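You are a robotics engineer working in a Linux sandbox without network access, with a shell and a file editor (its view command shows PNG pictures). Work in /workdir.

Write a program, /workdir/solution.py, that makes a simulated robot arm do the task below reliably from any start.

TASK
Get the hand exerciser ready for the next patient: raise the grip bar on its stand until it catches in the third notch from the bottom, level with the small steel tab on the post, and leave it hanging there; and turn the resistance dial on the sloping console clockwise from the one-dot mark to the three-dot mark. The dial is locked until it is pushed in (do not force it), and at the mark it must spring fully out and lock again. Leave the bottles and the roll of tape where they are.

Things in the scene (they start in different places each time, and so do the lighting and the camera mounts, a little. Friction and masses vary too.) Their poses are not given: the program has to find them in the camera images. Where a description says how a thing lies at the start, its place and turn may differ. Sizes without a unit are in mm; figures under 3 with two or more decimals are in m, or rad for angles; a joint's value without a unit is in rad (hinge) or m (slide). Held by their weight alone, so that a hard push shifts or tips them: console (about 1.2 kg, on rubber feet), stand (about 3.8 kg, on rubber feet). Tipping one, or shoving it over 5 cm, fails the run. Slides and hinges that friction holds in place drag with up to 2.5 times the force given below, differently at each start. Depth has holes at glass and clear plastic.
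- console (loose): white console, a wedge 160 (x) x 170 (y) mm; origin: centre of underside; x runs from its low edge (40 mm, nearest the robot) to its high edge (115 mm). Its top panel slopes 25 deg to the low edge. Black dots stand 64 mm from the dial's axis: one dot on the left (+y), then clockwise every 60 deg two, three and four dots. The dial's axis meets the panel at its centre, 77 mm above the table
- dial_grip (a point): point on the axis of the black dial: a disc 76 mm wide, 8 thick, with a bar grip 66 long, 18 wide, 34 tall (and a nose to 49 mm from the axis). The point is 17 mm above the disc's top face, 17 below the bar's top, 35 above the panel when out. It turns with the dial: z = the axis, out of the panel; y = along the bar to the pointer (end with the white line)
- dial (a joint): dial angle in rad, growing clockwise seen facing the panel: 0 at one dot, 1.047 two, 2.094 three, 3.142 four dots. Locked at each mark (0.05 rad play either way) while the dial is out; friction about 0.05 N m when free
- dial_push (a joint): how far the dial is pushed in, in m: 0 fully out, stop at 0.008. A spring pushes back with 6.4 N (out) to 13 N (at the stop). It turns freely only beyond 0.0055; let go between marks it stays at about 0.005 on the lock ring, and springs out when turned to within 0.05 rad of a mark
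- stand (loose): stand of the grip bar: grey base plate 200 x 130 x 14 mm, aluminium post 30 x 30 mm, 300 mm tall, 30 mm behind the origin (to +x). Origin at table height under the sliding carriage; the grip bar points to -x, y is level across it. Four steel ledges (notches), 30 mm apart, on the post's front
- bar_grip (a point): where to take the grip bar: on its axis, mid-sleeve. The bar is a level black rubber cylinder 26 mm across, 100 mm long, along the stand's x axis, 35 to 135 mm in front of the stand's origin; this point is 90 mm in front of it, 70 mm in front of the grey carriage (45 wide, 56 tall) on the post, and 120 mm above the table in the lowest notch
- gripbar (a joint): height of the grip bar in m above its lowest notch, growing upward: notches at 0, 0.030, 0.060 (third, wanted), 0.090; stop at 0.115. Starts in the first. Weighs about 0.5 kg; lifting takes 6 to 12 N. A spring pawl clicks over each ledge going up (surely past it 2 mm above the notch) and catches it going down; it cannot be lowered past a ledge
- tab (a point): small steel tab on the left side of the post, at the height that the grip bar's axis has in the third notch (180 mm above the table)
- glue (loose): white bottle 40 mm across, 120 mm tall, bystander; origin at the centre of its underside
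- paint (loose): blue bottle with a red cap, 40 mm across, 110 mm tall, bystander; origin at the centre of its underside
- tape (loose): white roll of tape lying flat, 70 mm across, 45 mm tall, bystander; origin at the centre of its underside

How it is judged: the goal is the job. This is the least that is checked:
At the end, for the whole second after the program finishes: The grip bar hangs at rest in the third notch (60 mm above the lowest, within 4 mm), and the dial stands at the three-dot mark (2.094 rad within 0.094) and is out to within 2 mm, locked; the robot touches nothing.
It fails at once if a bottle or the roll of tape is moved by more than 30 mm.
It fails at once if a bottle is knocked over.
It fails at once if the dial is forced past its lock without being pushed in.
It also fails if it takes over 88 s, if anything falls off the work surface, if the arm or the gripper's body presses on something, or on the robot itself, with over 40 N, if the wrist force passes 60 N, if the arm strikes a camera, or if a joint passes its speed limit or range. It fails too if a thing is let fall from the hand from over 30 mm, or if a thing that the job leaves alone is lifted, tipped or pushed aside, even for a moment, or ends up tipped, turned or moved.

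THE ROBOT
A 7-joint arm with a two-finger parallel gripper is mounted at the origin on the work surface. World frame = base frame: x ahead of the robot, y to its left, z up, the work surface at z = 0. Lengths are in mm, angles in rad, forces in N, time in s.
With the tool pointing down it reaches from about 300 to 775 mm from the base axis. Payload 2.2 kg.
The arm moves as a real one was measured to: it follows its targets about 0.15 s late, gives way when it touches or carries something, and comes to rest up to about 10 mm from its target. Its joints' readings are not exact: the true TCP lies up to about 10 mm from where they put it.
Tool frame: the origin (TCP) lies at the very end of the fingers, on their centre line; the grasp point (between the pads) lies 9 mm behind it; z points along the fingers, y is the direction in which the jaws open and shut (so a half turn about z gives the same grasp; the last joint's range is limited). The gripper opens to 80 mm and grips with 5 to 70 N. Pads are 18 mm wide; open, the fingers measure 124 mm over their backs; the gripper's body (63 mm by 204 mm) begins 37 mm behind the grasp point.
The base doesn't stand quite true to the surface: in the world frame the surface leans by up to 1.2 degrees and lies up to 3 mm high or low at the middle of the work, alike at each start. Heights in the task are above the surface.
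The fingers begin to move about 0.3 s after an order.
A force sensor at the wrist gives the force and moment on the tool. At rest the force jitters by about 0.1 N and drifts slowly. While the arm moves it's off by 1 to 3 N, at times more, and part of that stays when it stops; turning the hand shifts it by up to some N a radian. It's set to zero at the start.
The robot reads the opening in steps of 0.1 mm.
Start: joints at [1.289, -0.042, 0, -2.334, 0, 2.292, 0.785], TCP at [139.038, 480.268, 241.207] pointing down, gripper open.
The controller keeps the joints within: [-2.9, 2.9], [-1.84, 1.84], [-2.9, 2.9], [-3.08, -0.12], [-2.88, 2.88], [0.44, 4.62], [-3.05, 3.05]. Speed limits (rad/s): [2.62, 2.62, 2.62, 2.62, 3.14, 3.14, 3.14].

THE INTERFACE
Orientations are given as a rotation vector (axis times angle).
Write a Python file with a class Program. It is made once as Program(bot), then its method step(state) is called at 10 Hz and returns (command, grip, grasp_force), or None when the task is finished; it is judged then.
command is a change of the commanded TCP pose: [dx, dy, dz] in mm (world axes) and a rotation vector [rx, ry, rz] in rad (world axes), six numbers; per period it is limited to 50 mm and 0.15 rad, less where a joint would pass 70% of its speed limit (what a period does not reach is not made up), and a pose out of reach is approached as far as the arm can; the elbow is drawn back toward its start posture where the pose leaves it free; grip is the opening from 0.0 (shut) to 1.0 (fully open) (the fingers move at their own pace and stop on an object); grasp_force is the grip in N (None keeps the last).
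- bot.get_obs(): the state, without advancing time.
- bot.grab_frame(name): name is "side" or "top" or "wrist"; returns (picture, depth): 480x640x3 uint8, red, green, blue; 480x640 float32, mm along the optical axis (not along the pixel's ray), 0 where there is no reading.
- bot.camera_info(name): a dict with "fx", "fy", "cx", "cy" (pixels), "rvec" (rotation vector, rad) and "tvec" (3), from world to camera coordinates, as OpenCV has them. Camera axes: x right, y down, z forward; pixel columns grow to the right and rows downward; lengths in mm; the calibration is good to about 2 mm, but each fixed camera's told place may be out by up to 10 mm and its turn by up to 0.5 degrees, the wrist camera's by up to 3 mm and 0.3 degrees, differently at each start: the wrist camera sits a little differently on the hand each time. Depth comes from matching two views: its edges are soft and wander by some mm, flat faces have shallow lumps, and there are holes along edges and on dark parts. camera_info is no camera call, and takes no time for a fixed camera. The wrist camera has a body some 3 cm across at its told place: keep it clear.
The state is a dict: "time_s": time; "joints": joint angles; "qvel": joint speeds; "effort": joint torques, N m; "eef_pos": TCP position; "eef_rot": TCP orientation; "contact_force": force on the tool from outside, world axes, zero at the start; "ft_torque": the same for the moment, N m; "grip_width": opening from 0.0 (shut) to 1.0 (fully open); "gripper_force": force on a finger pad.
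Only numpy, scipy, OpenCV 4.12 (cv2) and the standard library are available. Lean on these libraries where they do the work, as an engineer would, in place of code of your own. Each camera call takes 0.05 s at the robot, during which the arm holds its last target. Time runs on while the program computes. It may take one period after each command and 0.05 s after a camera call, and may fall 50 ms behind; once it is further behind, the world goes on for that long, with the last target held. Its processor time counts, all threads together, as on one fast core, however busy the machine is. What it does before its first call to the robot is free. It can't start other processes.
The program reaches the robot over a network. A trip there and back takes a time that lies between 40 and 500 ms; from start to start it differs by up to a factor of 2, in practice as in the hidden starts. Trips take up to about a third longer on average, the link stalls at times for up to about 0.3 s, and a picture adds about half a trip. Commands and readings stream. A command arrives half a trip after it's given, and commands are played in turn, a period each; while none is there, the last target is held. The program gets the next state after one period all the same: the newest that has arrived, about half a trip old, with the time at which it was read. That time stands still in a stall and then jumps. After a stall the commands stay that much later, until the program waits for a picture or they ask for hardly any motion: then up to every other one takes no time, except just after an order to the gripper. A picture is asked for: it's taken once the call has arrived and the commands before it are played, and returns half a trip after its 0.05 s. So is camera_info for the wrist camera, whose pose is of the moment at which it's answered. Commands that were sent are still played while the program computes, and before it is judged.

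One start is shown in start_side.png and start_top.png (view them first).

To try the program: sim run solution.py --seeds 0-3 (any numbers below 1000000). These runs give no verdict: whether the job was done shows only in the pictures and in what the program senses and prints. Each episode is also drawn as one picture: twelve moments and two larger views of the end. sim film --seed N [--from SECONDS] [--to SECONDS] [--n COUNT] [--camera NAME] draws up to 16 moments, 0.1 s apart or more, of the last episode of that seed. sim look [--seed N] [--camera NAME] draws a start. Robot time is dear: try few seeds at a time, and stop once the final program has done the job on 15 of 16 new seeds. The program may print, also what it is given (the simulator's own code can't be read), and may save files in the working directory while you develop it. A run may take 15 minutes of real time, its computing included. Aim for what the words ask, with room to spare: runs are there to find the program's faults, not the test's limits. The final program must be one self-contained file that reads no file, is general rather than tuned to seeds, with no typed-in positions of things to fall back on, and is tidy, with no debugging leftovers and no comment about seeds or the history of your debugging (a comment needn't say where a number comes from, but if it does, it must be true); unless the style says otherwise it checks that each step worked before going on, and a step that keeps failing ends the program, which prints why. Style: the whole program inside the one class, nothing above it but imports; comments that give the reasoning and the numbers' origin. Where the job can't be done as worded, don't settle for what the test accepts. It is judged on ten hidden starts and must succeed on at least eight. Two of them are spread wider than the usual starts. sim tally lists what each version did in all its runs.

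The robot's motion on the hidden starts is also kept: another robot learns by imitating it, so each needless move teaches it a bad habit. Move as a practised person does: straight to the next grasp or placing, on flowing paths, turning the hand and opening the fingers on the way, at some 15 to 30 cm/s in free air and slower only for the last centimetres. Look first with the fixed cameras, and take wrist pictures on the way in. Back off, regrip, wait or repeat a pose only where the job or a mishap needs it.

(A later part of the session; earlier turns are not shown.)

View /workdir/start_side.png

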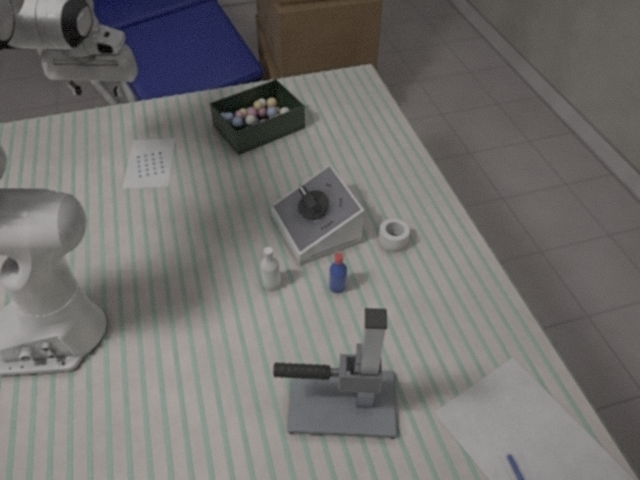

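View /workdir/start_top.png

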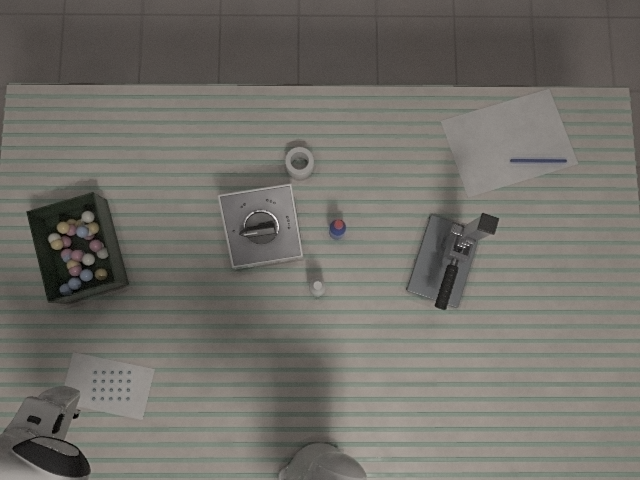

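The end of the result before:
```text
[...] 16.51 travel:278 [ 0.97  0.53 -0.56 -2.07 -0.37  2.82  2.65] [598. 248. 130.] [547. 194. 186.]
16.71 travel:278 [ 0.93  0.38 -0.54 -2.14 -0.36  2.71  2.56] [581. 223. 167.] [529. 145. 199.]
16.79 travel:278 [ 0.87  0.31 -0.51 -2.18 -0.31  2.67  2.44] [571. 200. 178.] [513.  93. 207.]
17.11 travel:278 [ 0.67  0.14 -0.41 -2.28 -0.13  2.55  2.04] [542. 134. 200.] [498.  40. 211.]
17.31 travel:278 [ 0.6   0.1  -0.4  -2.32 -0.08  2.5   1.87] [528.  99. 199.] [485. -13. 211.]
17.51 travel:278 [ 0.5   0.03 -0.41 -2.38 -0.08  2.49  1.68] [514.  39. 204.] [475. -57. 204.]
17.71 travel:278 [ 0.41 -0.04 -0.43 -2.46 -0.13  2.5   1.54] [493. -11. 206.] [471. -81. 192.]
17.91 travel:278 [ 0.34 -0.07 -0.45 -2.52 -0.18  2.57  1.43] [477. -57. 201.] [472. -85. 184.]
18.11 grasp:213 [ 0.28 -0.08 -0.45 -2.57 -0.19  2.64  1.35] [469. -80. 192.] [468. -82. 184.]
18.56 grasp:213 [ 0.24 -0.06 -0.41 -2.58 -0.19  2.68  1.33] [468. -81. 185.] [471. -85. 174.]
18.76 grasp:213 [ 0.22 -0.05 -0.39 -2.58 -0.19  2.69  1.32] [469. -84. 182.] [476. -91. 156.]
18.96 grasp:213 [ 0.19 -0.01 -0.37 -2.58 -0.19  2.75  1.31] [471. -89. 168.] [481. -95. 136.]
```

```bash
cd /workdir; cat > edit1.py <<'E'
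s=open('solution.py').read()
def rep(a,b):
    global s
    assert s.count(a)==1,a
    s=s.replace(a,b)
def sec(a,b,new):
    global s
    i=s.index(a); j=s.index(b,i); s=s[:i]+new+s[j:]
rep("LAG = 3                 # periods from a command to its reading, as measured","LAG = 4                 # periods from a command to its reading, as measured\n    STIFFNESS = 1.1         # N/mm along the fingers, as measured in contact")
rep("    DOWN = Rot","    LAST_JOINT = 3.05\n    DOWN = Rot")
rep("""    PUSH = 17.0             # the spring's 13 N at the stop, and 4 N for sensor error
""","""    PUSH = 17.0             # the spring's 13 N at the stop, and 4 N for sensor error
""")
rep("""        self.trim = np.zeros(6)
""","""        self.trim = np.zeros(6)
        self.zero = np.zeros(3)
""")
sec("    def work(self):","    # ------------------------------------------------------- the top camera",'''    def work(self):
        self.survey()
        jobs = [(self.bar.pos, self.raise_bar), (self.dial.pos, self.set_dial)]
        (_, first), (_, second) = sorted(jobs, key=lambda job: np.linalg.norm(job[0] - self.pos))
        yield from first(leaving=False)
        yield from second(leaving=True)
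        yield from self.back_off()
        print("Done: the bar hangs in the third notch and the dial is locked at three dots.")

    def raise_bar(self, leaving):
        pos, rot = self.bar_grasp()
        # 10 mm extra from the post, for the top camera's error.
        yield from self.travel(pos - self.bar.frame.apply([10, 0, 0]), rot, leaving)
        for _ in range(self.TRIES):
            self.bar = self.look(self.find_bar, self.bar, "the grip bar")
            if self.bar.notch > self.BAR_RISE:
                raise self.Stop("the grip bar is above the third notch and cannot be lowered")
            if self.bar.notch == self.BAR_RISE:
                return
            fault = yield from self.grasp(*self.bar_grasp(), 2 * self.BAR_RADIUS)
            if not fault:
                fault = yield from self.lift_and_hang(self.BAR_RISE - self.bar.notch)
            yield from self.release()
            if not fault:
                self.bar.notch = self.BAR_RISE
                return
            print("Grip bar:", fault)
            yield from self.back_off()
        raise self.Stop(f"the grip bar would not hang in the third notch: {fault}")

    def lift_and_hang(self, rise):
        """Lifts the held bar past the ledge and sets it down; returns a fault or None."""
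        up, start = self.bar.frame.apply([0, 0, 1]), self.pose()[0]
        height = lambda: (self.pose()[0] - start) @ up
        support = lambda: self.force() @ up
        # The pawl is past the ledge at +2 and far from the next below +25. The
        # arm hangs 10 to 18 mm under its target with the bar's 6 to 12 N and
        # its own friction, so a target of +22 puts the bar near +8.
        yield from self.slide(up, start, rise + 22, 1.2, until=lambda: support() < -35)
        for tick in range(20):
            if height() > rise + 3.5 or support() < -35:
                break
            if tick >= 2:       # by now the arm has caught up; a stiff slide needs more
                self.pos = self.pos + 2 * up
            yield
        cleared = height() > rise + 2
        # Friction alone may hold the bar above the ledge, so press it down until
        # it carries the hand. A bar that has not cleared goes to the notch below.
        level = rise if cleared else 30 * max(0, (height() - 2) // 30)
        yield from self.slide(up, start, level - 2, 0.6)
        last = np.inf
        for tick in range(20):
            if self.fresh:
                if support() > 2 and last - height() < 0.5 and height() < level + 4 or support() > 15:
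                    break
                last = height()
            if tick >= 2:
                self.pos = self.pos - 1.5 * up
            yield
        if not cleared:
            return "it did not rise past the ledge"
        if abs(height() - rise) > 4 or support() < 2:
            return f"it came to rest after {height():.0f} mm, not {rise:.0f}"
        return None

    def set_dial(self, leaving):
        yield from self.travel(*self.dial_grasp(), leaving, turn=self.DIAL_GOAL)
        for _ in range(self.TRIES):
            self.dial = self.look(self.find_dial, self.dial, "the dial")
            if self.dial.out and abs(self.dial.angle - self.DIAL_GOAL) < 0.1:
                return
            pos, rot = self.dial_grasp()
            if rot.apply([1, 0, 0]) @ self.rot.apply([1, 0, 0]) < 0:
                rot = rot * Rotation.from_euler("z", np.pi)     # the same grasp, nearer by
            fault = yield from self.grasp(pos, rot, self.KNOB_WIDTH)
            if not fault:
                fault = yield from self.push_and_turn(rot)
            yield from self.release()
            if not fault:
                return
            print("Dial:", fault)
            yield from self.back_off()
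        raise self.Stop(f"the dial would not lock at three dots: {fault}")

    def push_and_turn(self, grasp_rot):
        """Pushes the held dial in, turns it and lets it out; returns a fault or None."""
        inward, start = self.axis(grasp_rot), self.pose()[0]
        if not self.dial.out:
            start = start - self.RING_DEPTH * inward
        depth = lambda: (self.pose()[0] - start) @ inward
        push = lambda: -self.force() @ inward

        # The target must cover the dial's travel and the arm's give. Only depth
        # and force together show the dial to be in: it is free beyond 5.5 mm.
        yield from self.slide(inward, start, self.DIAL_TRAVEL + self.PUSH / self.STIFFNESS + 2, 0.7)
        for tick in range(25):
            if depth() > 7 and push() > self.PUSH - 3.5 or push() > 30:
                break
            if tick >= 2:
                self.pos = self.pos + inward
            yield
        if depth() > 7 and push() > self.PUSH - 3.5:
            fault = yield from self.turn(grasp_rot)
        else:
            fault = f"it went in {depth():.1f} mm under {push():.0f} N"

        # Ease off with the fingers still shut: at a mark the spring brings the
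        # hand back all 8 mm, between marks only 3.
        bottom = depth()
        yield from self.slide(inward, start, -3, 0.8)
        for tick in range(20):
            if bottom - depth() > 6.5 or tick >= 3 and push() < 1:
                break
            if tick >= 2:
                self.pos = self.pos - inward
            yield
        if not fault and bottom - depth() < 6.5:
            fault = f"it sprang out only {bottom - depth():.1f} mm"
        return fault

    def turn(self, grasp_rot):
        """Turns the pushed-in dial to the goal; returns a fault or None."""
        inward, angle = self.axis(grasp_rot), self.DIAL_GOAL - self.dial.angle
        goal = Rotation.from_rotvec(inward * angle) * grasp_rot
        torque = self.state["ft_torque"] @ inward
        # The hand circles the dial's own axis, wherever on the knob it has closed.
        arm = self.pose()[0] - self.dial.pos
        arm -= inward * (arm @ inward)
        done = 0.0
        for s in self.ramp(0.7 + abs(angle) / 1.3):
            # A free dial takes 0.13 N m at most; the sensor's moment about the
            # wrist also shows up to 0.3 N m from the side forces.
            if abs(self.state["ft_torque"] @ inward - torque) > 0.7:
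                self.rot = Rotation.from_rotvec(inward * (self.between((0 * arm, self.rot), self.pose())[3:] @ inward)) * self.rot
                return "it resists turning"
            bit = Rotation.from_rotvec(inward * angle * (s - done))
            self.pos, self.rot = self.pos + bit.apply(arm) - arm, bit * self.rot
            arm, done = bit.apply(arm), s
            self.keep_push(inward)
            yield
        # The lock takes it within 0.05 rad; the picture's error is under 0.01.
        for tick in range(20):
            short = (goal * self.pose()[1].inv()).as_rotvec() @ inward
            if abs(short) < 0.025:
                return None
            if tick >= self.LAG and self.fresh:
                self.trim[3:] += 0.2 * short * inward
            self.keep_push(inward)
            yield
        return f"the hand stayed {short:.2f} rad from the mark"

    def keep_push(self, inward):
        """Gives way to what the force differs from the push by more than 2 N.

        The elbow swings as the hand turns, which changes the arm's give; left
        alone, the side force could drag the light console along.
        """
        if self.fresh:
            excess = self.force() + self.PUSH * inward
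            self.pos = self.pos + 0.15 / self.STIFFNESS * excess * max(0.0, 1 - 2 / np.linalg.norm(excess))

    def bar_grasp(self):
        """Hand pose with the jaws across the bar and the pads on its axis."""
        rot = self.bar.frame * Rotation.from_euler("y", -self.BAR_TILT) * self.DOWN
        return self.bar.pos + self.bar.frame.apply([0, 0, self.bar.notch]) + self.PAD * self.axis(rot), rot

    def dial_grasp(self):
        """Hand pose on the dial's axis, with the jaws across the knob."""
        rot = self.dial.frame * Rotation.from_euler("z", np.pi / 2 - self.dial.angle) * self.DOWN
        return self.dial.pos + self.dial.frame.apply([0, 0, self.dial.top - self.KNOB_DEPTH]), rot

    # ---------------------------------------------------------- short moves

    def grasp(self, pos, rot, width):
        """Goes in along the fingers and closes them; returns a fault or None."""
        # Most of what the arm lacks of its target here is friction, and will be
        # lacking at the part too; the rest is lag.
        self.trim = 0.7 * self.between(self.pose(), self.sent)
        start = self.sent[0] - self.trim[:3]
        turned = Rotation.from_rotvec(-self.trim[3:]) * self.sent[1]
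        self.trail = [(start, turned)] * self.LAG
        self.zero = self.state["contact_force"]
        axis, way = self.axis(rot), self.between((start, turned), (pos, rot))
        along = axis * (way[:3] @ axis)
        # Large corrections get more time, so that the lagging arm is lined up.
        for s in self.ramp(0.9 + np.linalg.norm(way[:3] - along) / 80, ease_in=0.1, ease_out=0.7):
            # Line up in the first half of the way, before the tips reach the part.
            lined = np.sin(np.pi * min(s, 0.5))
            self.pos = start + along * s + (way[:3] - along) * lined
            self.rot = Rotation.from_rotvec(way[3:] * lined) * turned
            self.correct(axis)
            if -self.force() @ axis > 10:
                self.pos, self.trim[:3] = self.pose()[0], 0
                return "the fingers struck something on the way in"
            yield
        # The fingers need 0.6 s to reach the part, in which the arm settles. They
        # centre it by themselves, but must not twist the dial against its lock.
        for _ in range(15):
            error = self.between(self.pose(), (pos, rot))
            if np.linalg.norm(np.cross(error[:3], axis)) < 7 and abs(error[3:] @ axis) < 0.025:
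                break
            self.correct(axis)
            yield
        else:
            return "the hand did not come to the grasp pose"
        self.opening = 0.0
        for _ in range(25):
            if self.state["gripper_force"] > 0.6 * self.GRIP_FORCE:
                break
            if self.width() > self.OPENING - 3:
                self.correct(axis)
                if self.force() @ axis > -3:
                    self.zero = self.state["contact_force"]
            yield
        if abs(self.width() - width) > 4:
            return f"the fingers closed to {self.width():.0f} mm, not {width:.0f}"
        if abs((self.pose()[0] - pos) @ axis) > 8:
            return "the hand stopped short of the grasp point"
        return None

    def release(self):
        """Opens the fingers. They start 0.3 s after the order, the arm follows later."""
        self.opening = self.OPENING
        for _ in range(3):
            yield

    def back_off(self):
        """Withdraws along the fingers to where the wrist camera sees the part."""
        start, way = self.pos, -self.STANDOFF * self.axis(self.rot)
        for s in self.ramp(1.0, ease_out=0.6):
            self.pos = start + way * s
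            self.check_free()
            yield
        if self.width() < self.OPENING - 10:
            raise self.Stop("the gripper does not open")

    def slide(self, direction, origin, distance, seconds, until=lambda: False):
        """Moves the arm's target along a direction, to a distance from an origin."""
        start = self.pos
        way = direction * (distance - (self.pos + self.trim[:3] - origin) @ direction)
        for s in self.ramp(seconds, ease_in=0.2):
            if until():
                return
            self.pos = start + way * s
            yield

    def check_free(self):
        """Ends the program if the hand meets something where it should be free."""
        if np.linalg.norm(self.force()) > 25:
            raise self.Stop("the hand has run into something")

    def correct(self, axis):
        """Trims away a share of the tracking error, except the lag along an axis."""
        if self.fresh:
            error = self.between(self.pose(), self.trail[0])
            error[:3] -= axis * (error[:3] @ axis)
            self.trim = self.trim + 0.12 * error        # stable at twice the usual lag

    def ramp(self, seconds, ease_in=0.4, ease_out=0.4):
        """Progress from 0 to 1, one value a period, with eased start and end."""
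        count = int(np.ceil(seconds / self.PERIOD - 1e-6))
        times = (np.arange(count) + 0.5) * self.PERIOD
        rate = (np.sin(np.pi / 2 * np.minimum(times / ease_in, 1))
                * np.sin(np.pi / 2 * np.minimum(times[::-1] / ease_out, 1))) ** 2
        return np.cumsum(rate) / rate.sum()

    # ----------------------------------------------------------- long moves

    def travel(self, pos, rot, leaving, turn=None):
        """One curve through free air to the standoff before a grasp pose.

        `turn` is the room the last joint needs afterwards; without it, the
        hand arrives half a turn round, which is the same grasp.
        """
        goal = pos - self.STANDOFF * self.axis(rot)
        tilt, yaw = self.tilt_and_yaw(rot)
        yaw += 2 * np.pi * (turn is not None and yaw < -np.pi / 2)
        points, rots = self.plan_path(goal, tilt, yaw, leaving)
        clock, last_joint = self.plan_timing(points, rots)
        room = self.LAST_JOINT - 0.25
        if turn is not None and not -room < last_joint < room - turn:
            points, rots = self.plan_path(goal, tilt, yaw + np.pi * np.sign(last_joint), leaving)
            clock, last_joint = self.plan_timing(points, rots)
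        print("q7", round(last_joint, 2))
        path, turns = make_interp_spline(clock, points, k=1), Slerp(clock, rots)
        trim = self.trim
        # The long ease at the end leaves the hand nearly still for its picture.
        for s in self.ramp(clock[-1] + 0.6, ease_out=0.8):
            time = min(s, 1.0) * clock[-1]
            self.pos, self.rot, self.trim = path(time), turns(time), trim * min(1.0, 2 * (1 - s))
            self.check_free()
            yield

    def plan_path(self, goal, goal_tilt, goal_yaw, leaving):
        """The shortest of a family of Bezier curves that keeps the hand clear."""
        s = np.linspace(0, 1, 41)
        smooth = lambda a, b: 0.5 - 0.5 * np.cos(np.pi * np.clip((s - a) / (b - a), 0, 1))
        # Count whole turns of the hand as the last joint does, which points it
        # straight away from the base at a quarter of pi.
        tilt, yaw = self.tilt_and_yaw(self.rot)
        rough = np.arctan2(self.pos[1], self.pos[0]) + np.pi / 4 - self.state["joints"][6]
        yaw += 2 * np.pi * round((rough - yaw) / (2 * np.pi))
        # The hand does not turn until the fingers are off the part. It is most
        # upright in mid-flight: tilted outward, joints 5 and 7 nearly line up,
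        # and a sweep would then need them to whirl.
        clear = 0.15 if leaving else 0.0
        tilts = np.outer(1 - smooth(clear, 0.7), tilt) + np.outer(smooth(0.3, 1), goal_tilt)
        yaws = yaw + (goal_yaw - yaw) * smooth(clear, 1)
        rots = Rotation.from_rotvec(tilts) * Rotation.from_rotvec(np.outer(yaws, [0, 0, 1])) * self.DOWN
        balls = np.einsum("nij,bj->nbi", rots.as_matrix(), self.hand[:, :3])
        obstacles = self.obstacles()

        # The curve leaves and arrives along the fingers; a detour draws its
        # middle toward the base or upward.
        out = -self.axis(self.rot)
        head = [self.pos] + ([self.pos + 45 * out, self.pos + 100 * out] if leaving else [])
        tail = [goal - 45 * self.axis(rots[-1]), goal]
        middle = (head[-1] + tail[0]) / 2
        inward = -np.r_[middle[:2], 0] / np.linalg.norm(middle[:2])
        detours = [(back, high) for back in (0, 70, 140, 210, 280) for high in (0, 90, 180, 360)]
        best = None
        for back, high in sorted(detours, key=lambda detour: np.hypot(*detour)):
            controls = np.array(head + [middle + back * inward + high * self.up] + tail)
            points = BPoly(controls[:, None], [0, 1])(s)
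            # A leaving hand starts out around the part, so its first 65 mm don't count.
            away = np.linalg.norm(points - self.pos, axis=1) > (65 if leaving else 0)
            reach = obstacles.query((points[:, None] + balls)[away], distance_upper_bound=110)[0]
            gaps = (reach - self.hand[:, 3]).min(axis=1)
            if best is None or gaps.min() > best[0] + 2:
                best = gaps.min(), points
            # 40 mm covers the top camera's error and the arm's; the ends are as they are.
            if gaps.min() >= min(40, gaps[0] - 2, gaps[-1] - 2):
                break
        print("path", back, high, best[0].round(), gaps[0].round(), gaps[-1].round())
        if best[0] < 5:
            raise self.Stop("there is no free path to the next part")
        return best[1], rots

    def obstacles(self):
        """What the top camera saw on the table, with the post and the bar in full."""
        post = [(self.POST_TO_GRIP + x, y, z) for x in (-15, 15) for y in (-15, 15)
                for z in np.linspace(0, self.POST_HEIGHT - self.BAR_HEIGHT, 19)]
        bar = [(x, 0, self.bar.notch + self.BAR_RADIUS) for x in range(-45, 100, 10)]
        carriage = [(70, y, self.bar.notch + 28) for y in (-22, 0, 22)]
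        return cKDTree(np.vstack([self.clutter, self.bar.pos + self.bar.frame.apply(post + bar + carriage)]))

    def plan_timing(self, points, rots):
        """Earliest time at each point of a path, and the last joint's angle at its end."""
        moves = np.c_[np.diff(points, axis=0), (rots[1:] * rots[:-1].inv()).as_rotvec()]
        joints, times = np.array(self.state["joints"]), [0.0]
        for move in moves:
            change = np.linalg.pinv(self.jacobian(joints)) @ move
            joints += change
            # The controller drops what goes beyond 70 % of a joint's speed or
            # 1.5 rad/s at the hand, so stay well below both.
            times.append(max(np.linalg.norm(move[:3]) / self.SPEED, np.linalg.norm(move[3:]) / 1.3,
                             np.max(np.abs(change) / (0.55 * self.JOINT_SPEEDS))))
        return np.cumsum(times), joints[6]

    def jacobian(self, joints):
        frame, axes, origins = np.eye(4), [], []
        for (a, d, twist), angle in zip(self.LINKS, joints):
            c, s, ct = np.cos(angle), np.sin(angle), 1 - abs(twist)
            frame = frame @ np.array([[c, -s, 0, a], [s * ct, c * ct, -twist, -d * twist],
                                      [s * twist, c * twist, ct, d * ct], [0, 0, 0, 1]])
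            axes.append(frame[:3, 2])
            origins.append(frame[:3, 3])
        tcp = origins[-1] + self.WRIST_TO_TCP * axes[-1]
        return np.vstack([np.cross(axes, tcp - np.array(origins)).T, np.transpose(axes)])

''')
rep("import BPoly","import BPoly, make_interp_spline")
rep("import Rotation\n","import Rotation, Slerp\n")
rep("    DOT_STEP =","    DIAL_TRAVEL, RING_DEPTH = 8.0, 5.0\n    DOT_STEP =")
sec("        # Obstacles: all that","    def find_stand",'''        # Clutter is all that stands on the table, except the arm, which alone is
        # taller than the post, and the finger tips under it.
        _, labels = cv2.connectedComponents((height > 25).astype(np.uint8))
        arm = np.isin(labels, np.unique(labels[height > self.POST_HEIGHT + 50]))
        seen = view.points[(height > 25) & ~arm]
        self.clutter = seen[np.linalg.norm(seen[:, :2] - self.pos[:2], axis=1) > 130]

''')
rep("[self.POST_TO_GRIP, 0, 0]), frame=frame)","[self.POST_TO_GRIP, 0, 0]), frame=frame, notch=0)")
rep("def look(self, find, name):","def look(self, find, expected, name):")
rep("""            if found:
                return found
""","""            if found:
                # The top camera's error is much the same for the rest of the scene.
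                shift = found.pos - expected.pos
                self.clutter, self.bar.pos, self.dial.pos = (
                    self.clutter + shift, self.bar.pos + shift, self.dial.pos + shift)
                return found
""")
rep("""        return SimpleNamespace(pos=pos, frame=self.frame(frame.apply([1, slant, 0]), up), height=(pos - table) @ up)
""","""        # The notches are 30 mm apart; `pos` is the grip point in the lowest one.
        notch = 30 * round(((pos - table) @ up - self.BAR_HEIGHT) / 30)
        print("bar height", round((pos - table) @ up, 1))
        return SimpleNamespace(pos=pos - notch * up, frame=self.frame(frame.apply([1, slant, 0]), up), notch=notch)
""")
open('solution.py','w').write(s)
E
python3 edit1.py
cat > summ.py <<'E'
from util import *
import sys, solution, off, io, contextlib
np.set_printoptions(suppress=True,linewidth=250,precision=1)
def summ(f):
    d=pickle.load(open(f,'rb')); log=d['log']
    B=Rot.from_rotvec(d['bar']['frame']); D=Rot.from_rotvec(d['dial']['frame'])
    P=lambda l:l['st']['eef_pos']; F=lambda l:l['st']['contact_force']-l['zero']
    sel=lambda k:[l for l in log if k in l['w']]
    out=[f[-12:-4],'T %.1f'%log[-1]['st']['time_s']]
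    L=sel('lift_and_hang')
    if L:
        h=[B.inv().apply(P(l)-P(L[0]))[2] for l in L]; i=[l is L[0] for l in log].index(True); fb=np.array([B.inv().apply(F(l)) for l in L])
        out.append('BAR pre%s peak %.1f end %.1f Fz %.0f..%.0f Fxy %.1f n%d'%(B.inv().apply(P(log[i-3])-d['bar']['pos']),max(h),h[-1],fb[:,2].min(),fb[:,2].max(),np.hypot(fb[:,0],fb[:,1]).max(),len(L)))
    L=sel('push_and_turn'); T=sel('>turn')
    if T:
        h=lambda L:np.array([-D.inv().apply(P(l)-P(sel('push_and_turn')[0]))[2] for l in L]); i=[l is L[0] for l in log].index(True); fb=np.array([D.inv().apply(F(l)) for l in T])
        x=(D.inv()*Rot.from_rotvec(L[-1]['st']['eef_rot'])).apply([1,0,0]); x0=(D.inv()*Rot.from_rotvec(L[0]['st']['eef_rot'])).apply([1,0,0])
        mz=np.array([D.inv().apply(l['st']['ft_torque']-T[0]['st']['ft_torque'])[2] for l in T])
        out.append('\n     DIAL pre%s a0 %.3f depth %.1f..%.1f end %.1f push %.0f..%.0f side %.1f Mz %.2f ang %.3f n%d q7 %.2f..%.2f'%(D.inv().apply(P(log[i-3])-d['dial']['pos']),np.arctan(x0[0]/x0[1]),h(T).min(),h(T).max(),h(L)[-1],fb[:,2].min(),fb[:,2].max(),np.hypot(fb[:,0],fb[:,1]).max(),np.abs(mz).max(),np.arctan2(x[0],x[1])%np.pi,len(L),L[0]['st']['joints'][6],L[-1]['st']['joints'][6]))
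    out.append('freeF %.1f'%max(np.linalg.norm(F(l)) for l in sel('travel')[5:]+sel('back_off')[4:]))
    print(*out)
    im0=[p for p in d['pics'] if p[0]=='pic' and p[1]=='top'][0][2][0]; im1=d['end']['top'][0]
    g=lambda i:cv2.cvtColor(i,cv2.COLOR_RGB2GRAY)
    return np.hstack([np.dstack([g(im0),g(im1),g(im0)])[90:370,100:540].repeat(1,0),cv2.resize(d['end']['wrist'][0][...,::-1],(373,280))])
n=int(sys.argv[1]); I=[summ(f) for f in sorted(glob.glob('data/r_*'))[-n:]]
if len(I)%2: I.append(I[0]*0)
cv2.imwrite('m.png',np.vstack([np.hstack(I[k:k+2]) for k in range(0,len(I),2)]))
E
cat solution.py devtail.py > dev.py; sim run dev.py --seeds 0-1; python3 summ.py 2;  python3 show.py $(ls data/r_* | tail -1) | cut -c1-190
```

```text
seed 0: ran (18.53 s)
  peaks (forces smoothed over 0.04 s; joint_speed as a share of its limit): {'wrist_N': 17.29, 'joint_speed': 0.54}
  printed:
    path 0 0 57.0 inf 57.0
    q7 0.32
    dial 8 -0.004 0.027 50.2 0.99
    path 0 0 41.0 41.0 55.0
    q7 0.1
    bar height 120.1
    Done: the bar hangs in the third notch and the dial is locked at three dots.
    /workdir/data/r_1799219973975648649.pkl
seed 1: ran (19.79 s)
  peaks (forces smoothed over 0.04 s; joint_speed as a share of its limit): {'wrist_N': 24.6, 'joint_speed': 0.55}
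  printed:
    path 0 0 54.0 inf 54.0
    q7 1.4
    bar height 119.7
    path 0 0 28.0 28.0 56.0
    q7 -2.27
    dial 8 0.092 0.017 50.1 0.4
    Done: the bar hangs in the third notch and the dial is locked at three dots.
    /workdir/data/r_1799219976395934539.pkl
seed 0 drawn, picture: /workdir/pics/film_13_0.png
seed 1 drawn, picture: /workdir/pics/film_13_1.png
2 run
75648649 T 16.7 BAR pre[ 2.5  0.  -7. ] peak 68.5 end 59.9 Fz -15..6 Fxy 9.4 n21 
     DIAL pre[-1.6  6.  36.4] a0 -0.006 depth 8.2..8.8 end 3.1 push 15..29 side 6.7 Mz 0.07 ang 2.093 n41 q7 0.37..2.10 freeF 5.5
95934539 T 17.9 BAR pre[ 10.3  14.1 -11.7] peak 66.4 end 60.1 Fz -15..11 Fxy 13.9 n22 
     DIAL pre[ 2.9 -1.2 30.7] a0 -0.003 depth 8.4..9.0 end 1.7 push 13..24 side 7.8 Mz 0.29 ang 2.089 n46 q7 -2.22..-0.18 freeF 11.2
t where | meas in part frame | goal+trim in part frame | rot meas mrad (part frame) | F part | M(0.01Nm) | width gf
 2.21 grasp:284                [ -39.3   26.5   55.3] [ -24.2   27.0   48.0]   127    -3   -31 [   0.9    0.6   -0.8] [   0.4   19.6   -1.5] 51.9 0
 2.48 grasp:284                [ -36.2   27.6   50.8] [ -13.2   22.7   42.7]   132    -4   -52 [  -0.2    0.0    0.0] [   3.3   23.4   -0.8] 51.9 0
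 2.58 grasp:284                [ -35.7   27.6   51.2] [  -3.6   19.1   37.1]   133    -4   -53 [  -0.5    0.4   -0.0] [   5.0   26.9    0.1] 51.9 0
 2.68 grasp:284                [ -32.7   25.8   51.2] [   3.3   16.6   31.1]   138    -3   -56 [  -1.0   -0.4    1.1] [   7.1   31.5    0.2] 51.9 0
 2.77 grasp:284                [ -26.0   21.8   49.3] [   7.3   15.7   24.5]   149    -3   -58 [  -1.2    0.1    1.9] [   4.6   28.7   -0.5] 51.9 0
 2.88 grasp:284                [ -15.5   15.7   43.6] [   8.6   16.2   17.5]   160    -4   -52 [  -0.6    0.2    0.8] [   0.0   24.4   -1.9] 51.9 0
 2.98 grasp:284                [  -7.0   11.9   36.3] [   9.7   16.8   10.5]   168    -7   -42 [  -0.6   -0.7   -0.1] [  -1.7   23.3   -1.3] 51.9 0
 3.08 grasp:284                [  -2.1   11.1   29.0] [  11.0   17.3    3.5]   171    -9   -33 [  -0.2   -1.0   -0.4] [   0.5   23.7   -1.0] 51.9 0
 3.18 grasp:284                [   0.4   12.4   20.6] [  12.5   17.4   -2.7]   172   -10   -25 [  -0.2   -0.4   -0.1] [   3.3   27.2   -0.3] 51.9 0
 3.28 grasp:284                [   1.3   13.9   13.5] [  13.8   17.3   -7.6]   171   -10   -19 [   0.1    0.2   -0.3] [   5.4   29.7   -0.8] 51.9 0
 3.38 grasp:284                [   2.3   14.6    7.0] [  14.9   17.1  -11.1]   172   -11   -15 [  -0.6   -1.0   -0.2] [   4.9   29.7    0.4] 51.9 0
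 3.48 grasp:284                [   3.7   14.5    1.4] [  15.6   17.0  -13.0]   172   -11   -11 [   0.1   -0.1    0.1] [   4.3   29.1   -0.4] 51.9 0
 3.58 grasp:284                [   5.6   14.1   -4.4] [  16.1   16.9  -13.7]   173   -10    -8 [  -0.6   -0.4   -0.9] [   3.0   29.5   -0.6] 51.9 0
 3.67 grasp:284                [   7.1   13.9   -8.2] [  16.3   16.8  -13.7]   174   -10    -5 [  -0.6   -0.2   -0.6] [   3.8   29.5    0.0] 51.9 0
 3.78 grasp:303                [   8.5   13.9  -10.9] [  16.4   16.8  -13.7]   174    -9    -3 [   0.0    0.0    0.0] [   2.9   29.1   -0.1] 51.9 0
 3.88 grasp:303                [   9.4   14.0  -11.8] [  16.5   16.7  -13.7]   175    -8    -2 [   0.0    0.0    0.0] [   3.5   29.3   -0.7] 51.9 0
 3.98 grasp:303                [   9.9   14.2  -11.8] [  16.4   16.5  -13.7]   175    -6    -1 [   0.0    0.0    0.0] [   3.0   28.9   -0.4] 51.9 0
 4.08 grasp:303                [  10.2   14.2  -11.6] [  16.4   16.4  -13.7]   175    -5    -0 [   0.0    0.0    0.0] [   2.9   29.6    0.5] 51.9 0
 4.18 grasp:303                [  10.3   14.1  -11.7] [  16.3   16.3  -13.8]   175    -4     0 [   0.0    0.0    0.0] [   2.8   29.5   -0.4] 51.3 0
 4.28 grasp:303                [  10.4   14.1  -11.7] [  16.3   16.3  -13.8]   174    -3     0 [   0.1    0.1   -0.1] [   2.6   29.8   -0.3] 44.4 0
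 4.38 grasp:303                [  10.4   14.0  -11.8] [  16.3   16.3  -13.8]   174    -2     0 [   0.0    0.2    0.0] [   2.1   29.1    0.1] 34.0 0
 4.47 lift_and_hang:128>slide: [  10.8   11.9  -12.2] [  16.3   16.3  -12.4]   173    -3    -2 [ -12.8    5.4   10.7] [ 182.9  288.8   32.3] 25.1 43
 4.58 lift_and_hang:128>slide: [  10.7   12.1  -12.2] [  16.3   16.3   -4.5]   173    -2    -2 [  -5.8   -4.1    7.7] [ -96.6  129.1  -18.4] 24.9 50
 4.68 lift_and_hang:128>slide: [  10.7   12.1  -12.2] [  16.3   16.3    4.8]   173    -2    -2 [  -5.4   -3.9    6.9] [ -94.2  125.7  -17.5] 24.9 50
 4.78 lift_and_hang:128>slide: [  10.8   12.1  -12.0] [  16.3   16.3   14.1]   173    -2    -2 [  -4.4   -3.7    2.4] [ -86.5  115.7  -15.3] 24.9 50
 4.88 lift_and_hang:128>slide: [  10.9   12.2  -11.6] [  16.3   16.3   23.4]   173    -2    -2 [  -2.8   -3.2   -5.0] [ -74.9  106.5  -12.6] 24.9 50
 4.98 lift_and_hang:128>slide: [  11.1   12.2  -11.1] [  16.3   16.3   32.7]   174    -1    -3 [  -4.6   -4.4   -8.9] [ -91.8  147.6  -14.8] 24.9 50
 5.08 lift_and_hang:128>slide: [  11.2   12.3   -8.3] [  16.3   16.3   41.9]   174    -1    -3 [  -5.1   -4.0  -10.2] [-103.1  159.5  -15.2] 24.9 50
 5.17 lift_and_hang:128>slide: [  11.4   12.3   -0.8] [  16.3   16.3   51.2]   172    -0    -4 [  -5.4   -5.5   -9.9] [-116.2  168.5  -14.7] 24.9 50
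 5.28 lift_and_hang:128>slide: [  11.6   12.2    9.5] [  16.3   16.3   60.1]   171     1    -4 [  -2.2   -4.6  -14.8] [-103.6  124.1  -12.6] 24.9 50
 5.38 lift_and_hang:128>slide: [  11.7   12.1   19.3] [  16.3   16.3   66.6]   171     2    -4 [  -5.1   -5.1  -11.0] [-119.4  155.2  -15.0] 24.9 50
 5.47 lift_and_hang:128>slide: [  11.9   12.0   28.8] [  16.3   16.3   69.4]   172     2    -4 [  -3.8   -4.7   -9.7] [-128.5  137.7  -17.4] 24.9 50
 5.58 lift_and_hang:128>slide: [  12.0   11.9   40.0] [  16.3   16.3   69.8]   173     4    -5 [  -0.1   -3.1  -14.1] [-106.6   87.8  -14.4] 24.9 50
 5.67 lift_and_hang:134        [  12.2   11.9   45.5] [  16.3   16.3   69.8]   173     4    -4 [  -2.1   -4.1  -10.5] [-130.6  112.1  -18.7] 24.9 50
 5.78 lift_and_hang:134        [  12.2   11.9   50.6] [  16.3   16.3   69.8]   173     4    -4 [  -2.0   -4.0   -9.3] [-128.6  104.4  -21.5] 24.9 50
 5.88 lift_and_hang:139>slide: [  12.2   11.8   53.4] [  16.3   16.3   68.6]   174     5    -4 [  -2.2   -4.0   -8.4] [-126.4   98.8  -22.0] 24.9 50
 5.98 lift_and_hang:139>slide: [  12.3   11.8   54.2] [  16.3   16.3   61.8]   174     5    -4 [  -2.5   -3.9   -7.3] [-127.3   99.4  -24.4] 24.9 50
 6.08 lift_and_hang:139>slide: [  12.3   11.8   54.2] [  16.3   16.3   54.1]   174     5    -3 [  -2.5   -4.0   -6.5] [-129.9  103.3  -26.7] 24.9 50
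 6.17 lift_and_hang:139>slide: [  12.2   11.8   54.1] [  16.3   16.3   48.6]   174     6    -3 [  -3.2   -4.0   -5.5] [-133.2  109.0  -29.4] 24.9 50
 6.28 lift_and_hang:139>slide: [  12.1   11.7   53.9] [  16.3   16.3   46.1]   173     6    -2 [  -0.5   -2.6   -4.5] [-101.3   48.0  -27.4] 24.9 50
 6.38 lift_and_hang:139>slide: [  11.8   11.6   52.5] [  16.3   16.3   45.8]   172     5    -2 [   3.6   -0.4   -4.1] [ -52.8  -45.5  -23.9] 24.9 50
 6.48 lift_and_hang:148        [  11.8   11.6   48.9] [  16.3   16.3   45.8]   170     4    -1 [   3.9   -1.1   -4.6] [ -52.2  -40.4  -26.5] 24.9 50
 6.58 lift_and_hang:148        [  11.9   11.7   47.9] [  16.3   16.3   45.8]   171     4    -0 [  -5.8   -4.4    7.6] [-133.4  126.4  -39.0] 25.0 50
 6.68 release:314              [  11.9   11.7   47.9] [  16.3   16.3   45.8]   171     4    -0 [  -5.5   -4.8    7.2] [-140.5  123.5  -41.4] 25.0 50
 6.78 release:314              [  11.9   11.7   47.9] [  16.3   16.3   45.8]   171     5    -0 [  -5.7   -4.9    8.0] [-143.6  127.5  -43.7] 25.0 50
 6.88 release:314              [  11.9   11.8   47.8] [  16.3   16.3   45.8]   171     5     0 [  -5.8   -4.7    8.3] [-143.0  128.5  -44.8] 25.0 50
 9.88 grasp:284                [   2.4   14.5  103.2] [   7.8    3.9   90.3]   -24    40    59 [  -0.7   -0.9    0.6] [ -10.1   67.9    5.6] 51.9 0
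10.15 grasp:284                [   6.3   13.4   96.6] [   5.2   -1.0   80.6]   -16    42    42 [  -0.3   -0.1    0.7] [  -4.2   64.6    4.2] 51.9 0
10.25 grasp:284                [   6.4   12.7   96.9] [   3.4   -4.3   70.9]   -14    41    41 [  -0.7   -0.0    0.6] [  -4.0   68.1    4.5] 51.9 0
10.35 grasp:284                [   5.8   11.3   95.9] [   2.9   -5.4   61.2]   -13    36    34 [  -0.1   -0.5    1.3] [  -3.6   62.5    3.7] 51.9 0
10.45 grasp:284                [   3.2    9.0   90.3] [   3.1   -5.4   51.6]   -11    26    23 [   0.0    0.1    2.5] [  -2.4   65.2    2.7] 51.9 0
10.56 grasp:284                [  -0.8    6.4   79.2] [   3.5   -5.7   43.0]   -10    15    10 [  -2.2   -0.8   -0.2] [  -3.1   70.3    2.7] 51.9 0
10.65 grasp:284                [  -2.7    4.9   68.6] [   3.9   -6.1   36.0]   -10    10     4 [  -1.3   -0.4   -0.4] [  -2.8   70.8    2.9] 51.9 0
10.76 grasp:284                [  -2.5    4.2   57.0] [   4.2   -6.6   31.2]    -9     8    -0 [  -1.4    1.1   -0.5] [  -1.7   68.9    2.9] 51.9 0
10.85 grasp:284                [  -1.3    3.9   48.7] [   4.4   -7.1   28.4]    -8     7    -1 [  -0.5    1.5    1.1] [  -0.1   66.9    2.2] 51.9 0
10.96 grasp:284                [  -0.2    3.2   40.8] [   4.4   -7.5   27.4]    -5     6    -1 [   0.1    0.4    1.5] [   0.3   67.3    2.2] 51.9 0
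11.06 grasp:284                [   0.4    2.2   35.3] [   4.3   -7.7   27.2]    -3     5     1 [  -1.3    0.6    1.0] [  -0.4   67.6    1.9] 51.9 0
11.15 grasp:303                [   0.8    1.2   32.0] [   4.2   -7.9   27.2]     0     4     2 [   0.0    0.0    0.0] [  -1.2   68.8    1.4] 51.9 0
11.26 grasp:303                [   1.3    0.1   30.3] [   4.1   -7.9   27.2]     4     3     5 [   0.0    0.0    0.0] [  -1.3   69.4    3.1] 51.9 0
11.35 grasp:303                [   1.8   -0.6   30.1] [   3.9   -7.8   27.2]     8     2     7 [   0.0    0.0    0.0] [  -1.0   69.3    2.2] 51.9 0
11.45 grasp:303                [   2.3   -0.9   30.4] [   3.6   -7.7   27.2]    11     2     9 [   0.0    0.0    0.0] [  -0.6   69.5    1.8] 51.9 0
11.56 grasp:303                [   2.7   -1.1   30.7] [   3.3   -7.6   27.2]    14     2    10 [   0.0    0.0    0.0] [  -0.4   69.8    1.8] 51.3 0
11.65 grasp:303                [   2.9   -1.2   30.7] [   3.3   -7.6   27.2]    15     2     8 [  -0.1   -0.0   -0.1] [  -0.3   70.0    1.5] 44.4 0
11.76 grasp:303                [   2.8   -1.5   30.6] [   3.3   -7.6   27.2]    15     2     4 [   0.1   -0.0   -0.2] [   0.2   70.3    2.4] 34.0 0
11.86 grasp:303                [   2.6   -1.6   30.3] [   3.3   -7.6   27.2]    14     3    -1 [  -0.2    0.2    0.2] [  -0.4   71.2    2.1] 24.1 0
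11.95 push_and_turn:184>slide: [   1.2   -1.9   29.8] [   3.3   -7.6   26.4]    12     4    -3 [  -1.1    1.5    4.6] [  46.3  117.7   -4.1] 17.6 50
12.05 push_and_turn:184>slide: [   1.3   -1.9   29.8] [   3.3   -7.6   21.5]    13     5    -7 [  -1.3    1.0    0.7] [  21.0  108.2   -5.0] 17.6 50
12.15 push_and_turn:184>slide: [   1.3   -1.8   29.8] [   3.3   -7.6   15.8]    13     6   -10 [  -1.7    1.4    1.1] [  23.0  115.4   -3.6] 17.6 50
12.26 push_and_turn:184>slide: [   1.3   -1.8   29.7] [   3.3   -7.6   10.3]    13     6   -11 [  -1.9    2.2    4.4] [  38.0  122.1   -4.2] 17.6 50
12.36 push_and_turn:184>slide: [   1.3   -1.7   29.3] [   3.3   -7.6    6.3]    12     6   -12 [  -1.5    1.6    6.1] [  34.6  111.2   -4.2] 17.6 50
12.45 push_and_turn:184>slide: [   1.3   -1.5   27.5] [   3.3   -7.6    4.6]    12     3   -13 [  -0.1    0.2    7.8] [  10.0   81.0   -6.8] 17.6 50
12.56 push_and_turn:184>slide: [   1.3   -1.4   24.2] [   3.3   -7.6    4.3]    12    -1   -13 [  -0.1    0.3   10.1] [  25.3   82.2   -7.2] 17.6 50
12.65 push_and_turn:192>turn:2 [   1.4   -1.4   21.4] [   3.2   -7.5    4.3]    12    -1   -13 [  -0.6    2.2   15.7] [  62.7   90.3   -5.2] 17.6 50
12.76 push_and_turn:192>turn:2 [   1.6   -1.5   21.3] [   2.9   -7.1    4.3]    12    -1   -14 [  -3.2    5.0   17.3] [ 121.4  139.1   -2.6] 17.6 50
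12.86 push_and_turn:192>turn:2 [   1.6   -1.6   21.3] [   2.5   -6.7    4.4]    12     0   -13 [  -3.5    5.2   17.3] [ 125.9  144.6   -1.0] 17.6 50
12.96 push_and_turn:192>turn:2 [   1.6   -1.6   21.3] [   2.1   -6.4    4.4]    12     1   -11 [  -3.0    5.0   17.2] [ 120.3  140.2   15.5] 17.6 50
13.06 push_and_turn:192>turn:2 [   1.4   -1.6   21.3] [   1.6   -6.0    4.4]    12     2     5 [  -3.1    5.0   17.0] [ 116.3  133.6   19.4] 17.6 50
13.15 push_and_turn:192>turn:2 [   1.3   -1.5   21.2] [   1.1   -5.6    4.6]    12     2    45 [  -3.4    5.4   19.2] [ 118.1  154.3   21.0] 17.6 50
13.26 push_and_turn:192>turn:2 [   0.9   -1.5   21.2] [   0.5   -5.0    5.0]    11     2   122 [  -3.9    6.4   21.2] [ 148.3  168.6   21.8] 17.6 50
13.35 push_and_turn:192>turn:2 [   0.6   -1.5   21.1] [  -0.1   -4.5    5.4]    11     2   203 [  -3.8    5.1   20.3] [ 135.1  155.1   20.6] 17.6 50
13.45 push_and_turn:192>turn:2 [   0.2   -1.5   21.0] [  -0.7   -3.9    6.0]    14     2   301 [  -4.5    5.9   22.9] [ 162.1  152.1   22.1] 17.6 50
13.55 push_and_turn:192>turn:2 [  -0.1   -1.5   20.9] [  -1.3   -3.1    6.8]    16     2   403 [  -3.3    7.1   24.1] [ 166.2  160.8   23.6] 17.6 50
13.65 push_and_turn:192>turn:2 [  -0.4   -1.4   20.8] [  -1.9   -2.5    7.3]    18     1   506 [  -3.2    6.1   22.3] [ 167.6  167.0   22.8] 17.6 50
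13.75 push_and_turn:192>turn:2 [  -0.8   -1.2   20.8] [  -2.3   -1.9    7.9]    19    -1   610 [  -2.7    5.0   22.4] [ 161.1  165.7   23.0] 17.6 50
13.86 push_and_turn:192>turn:2 [  -1.3   -0.8   20.9] [  -2.9   -1.3    8.2]    19    -3   723 [  -3.5    5.5   20.3] [ 158.1  162.5   22.5] 17.6 50
13.96 push_and_turn:192>turn:2 [  -1.7   -0.5   20.9] [  -3.3   -0.6    8.7]    19    -5   827 [  -2.9    6.5   21.5] [ 157.5  160.7   21.1] 17.6 50
14.06 push_and_turn:192>turn:2 [  -2.0   -0.0   21.0] [  -3.8   -0.0    9.1]    20    -7   931 [  -3.3    4.7   20.9] [ 158.4  157.5   21.8] 17.6 50
14.15 push_and_turn:192>turn:2 [  -2.3    0.3   21.0] [  -4.2    0.5    9.4]    20    -8  1027 [  -1.9    4.5   20.4] [ 158.9  154.1   21.2] 17.6 50
14.25 push_and_turn:192>turn:2 [  -2.5    0.8   21.1] [  -4.6    1.1    9.8]    20   -10  1131 [  -2.6    4.1   21.8] [ 158.4  148.9   20.4] 17.6 50
14.35 push_and_turn:192>turn:2 [  -2.7    1.3   21.1] [  -5.0    1.7   10.1]    21   -11  1236 [  -2.7    4.8   20.2] [ 161.6  143.1   20.3] 17.6 50
14.46 push_and_turn:192>turn:2 [  -2.9    1.8   21.1] [  -5.3    2.4   10.3]    21   -12  1349 [  -2.4    6.4   18.7] [ 163.6  138.7   19.4] 17.6 50
14.56 push_and_turn:192>turn:2 [  -3.0    2.3   21.2] [  -5.6    3.2   10.4]    21   -14  1454 [  -2.5    5.9   18.3] [ 164.8  131.3   19.6] 17.6 50
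14.66 push_and_turn:192>turn:2 [  -3.0    2.9   21.2] [  -5.8    3.7   10.5]    22   -15  1558 [  -1.6    4.2   18.6] [ 162.6  125.6   18.5] 17.6 50
14.75 push_and_turn:192>turn:2 [  -3.0    3.3   21.2] [  -6.0    4.2   10.6]    22   -16  1654 [  -1.9    4.3   17.6] [ 160.1  119.6   18.0] 17.6 50
14.85 push_and_turn:192>turn:2 [  -3.0    3.9   21.3] [  -6.1    4.6   10.8]    22   -17  1758 [  -1.1    4.6   19.4] [ 157.1  113.9   18.5] 17.6 50
14.95 push_and_turn:192>turn:2 [  -2.9    4.3   21.3] [  -6.4    5.0   10.9]    23   -18  1860 [  -2.7    4.2   17.9] [ 152.6  111.3   15.6] 17.6 50
15.05 push_and_turn:192>turn:2 [  -2.8    4.7   21.3] [  -6.5    5.3   10.9]    22   -19  1946 [  -1.1    4.5   17.7] [ 146.7  105.7   14.3] 17.6 50
15.15 push_and_turn:192>turn:2 [  -2.7    5.0   21.3] [  -6.5    5.6   10.9]    22   -19  2005 [  -1.1    3.9   16.9] [ 140.3   87.0   13.4] 17.6 50
15.26 push_and_turn:192>turn:2 [  -2.6    5.1   21.3] [  -6.6    6.0   10.9]    22   -19  2037 [  -0.2    4.9   16.4] [ 146.4   79.0   14.1] 17.6 50
15.36 push_and_turn:192>turn:2 [  -2.6    5.2   21.3] [  -6.6    6.2   10.9]    22   -19  2051 [  -0.6    3.4   16.7] [ 125.0   86.7   13.4] 17.6 50
15.46 push_and_turn:192>turn:2 [  -2.5    5.3   21.3] [  -6.6    6.3   10.9]    22   -19  2058 [  -0.9    2.8   17.0] [ 105.1   94.6   13.3] 17.6 50
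15.55 push_and_turn:192>turn:2 [  -2.5    5.4   21.3] [  -6.7    6.4   10.8]    23   -18  2062 [  -1.1    2.1   16.4] [  86.5   98.7   12.4] 17.6 50
15.65 push_and_turn:192>turn:2 [  -2.5    5.4   21.3] [  -6.7    6.4   10.6]    24   -17  2066 [  -0.7    0.7   13.3] [  47.7   93.0   10.1] 17.6 50
15.75 push_and_turn:199>slide: [  -2.5    5.5   21.4] [  -6.7    6.4   11.2]    25   -15  2071 [  -0.3    0.1   10.7] [  15.3   91.3    9.7] 17.6 50
15.86 push_and_turn:199>slide: [  -2.5    5.5   21.4] [  -6.7    6.4   15.0]    25   -13  2078 [  -0.3   -0.2   11.1] [   7.7   90.8   10.0] 17.6 50
15.95 push_and_turn:199>slide: [  -2.4    5.5   21.5] [  -6.7    6.4   19.5]    25   -13  2083 [  -0.1   -0.5   11.1] [   5.0   89.8    9.8] 17.6 50
16.06 push_and_turn:199>slide: [  -2.5    5.5   21.6] [  -6.7    6.4   23.9]    25   -13  2086 [  -0.4   -0.2   10.8] [  13.0   89.9   10.2] 17.6 50
16.15 push_and_turn:199>slide: [  -2.4    5.4   21.7] [  -6.7    6.4   28.2]    24   -12  2087 [  -0.1    1.0   10.9] [  33.4   91.6   10.7] 17.6 50
16.26 push_and_turn:199>slide: [  -2.4    5.3   22.6] [  -6.7    6.4   31.3]    24   -11  2088 [  -0.0    1.8    9.9] [  44.4   93.9   12.1] 17.6 50
16.36 push_and_turn:199>slide: [  -2.4    5.2   25.1] [  -6.7    6.4   32.6]    24   -12  2088 [  -0.4    1.7    8.0] [  40.2   94.0   11.6] 17.6 50
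16.46 push_and_turn:199>slide: [  -2.4    5.2   28.1] [  -6.7    6.4   32.8]    24   -13  2089 [  -0.1    0.9    5.4] [  26.4   88.4   10.4] 17.6 50
16.56 release:314              [  -2.7    5.2   29.8] [  -6.7    6.4   32.8]    23   -12  2089 [   2.2   -2.6   -1.9] [ -45.6   34.4    7.3] 17.6 50
16.66 release:314              [  -2.7    5.2   29.9] [  -6.7    6.4   32.8]    23   -11  2090 [   1.3   -2.5   -2.7] [ -55.6   52.4    6.7] 17.6 50
16.76 release:314              [  -2.7    5.2   30.0] [  -6.7    6.4   32.8]    22   -11  2090 [   1.2   -2.7   -3.0] [ -59.7   47.2    6.6] 17.6 50
16.86 back_off:322             [  -2.9    5.5   30.0] [  -6.7    6.4   33.4]    22   -10  2090 [   1.1   -2.3   -3.0] [ -56.6   53.7    6.9] 17.6 50
16.95 back_off:322             [  -3.0    5.5   30.1] [  -6.7    6.4   38.0]    22   -10  2090 [   2.8   -2.1   -1.9] [ -39.2  -19.6   -2.3] 17.8 18
17.06 back_off:322             [  -4.5    7.0   29.4] [  -6.7    6.4   48.4]    20    -6  2094 [  -2.3    0.6   -0.4] [   6.9   69.5   -0.8] 25.3 0
17.16 back_off:322             [  -6.2    7.5   29.1] [  -6.7    6.4   62.8]    19    -4  2096 [  -1.8    1.0   -0.3] [   7.4   71.5   -0.8] 34.9 0
17.25 back_off:322             [  -6.1    6.5   30.3] [  -6.7    6.4   77.5]    19    -5  2096 [  -2.4    0.7   -1.2] [   7.1   69.4   -0.2] 43.9 0
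17.35 back_off:322             [  -5.1    4.1   35.9] [  -6.7    6.4   90.3]    21   -11  2097 [  -2.9    0.1   -2.2] [   8.0   69.6   -1.3] 50.8 0
17.46 back_off:322             [  -3.3    0.3   48.7] [  -6.7    6.4   99.8]    26   -26  2097 [  -1.4   -0.1   -0.3] [   7.4   68.1   -2.3] 51.8 0
17.56 back_off:322             [  -1.8   -2.1   64.4] [  -6.7    6.4  105.3]    29   -38  2096 [  -1.4    0.8   -1.4] [   5.3   67.6   -2.7] 51.9 0
17.66 back_off:322             [  -1.1   -1.9   79.9] [  -6.7    6.4  107.5]    32   -41  2096 [  -2.3    0.9    0.3] [   8.1   67.4   -2.4] 51.9 0
17.76 back_off:322             [  -1.4   -0.6   92.5] [  -6.7    6.4  107.8]    32   -40  2096 [  -1.8    0.6    0.8] [   8.7   68.3   -2.5] 51.9 0
17.86                          [  -2.4    1.0  100.5] [  -6.7    6.4  107.8]    30   -38  2096 [  -0.6   -0.1    0.5] [   8.4   69.1   -2.5] 51.9 0
```

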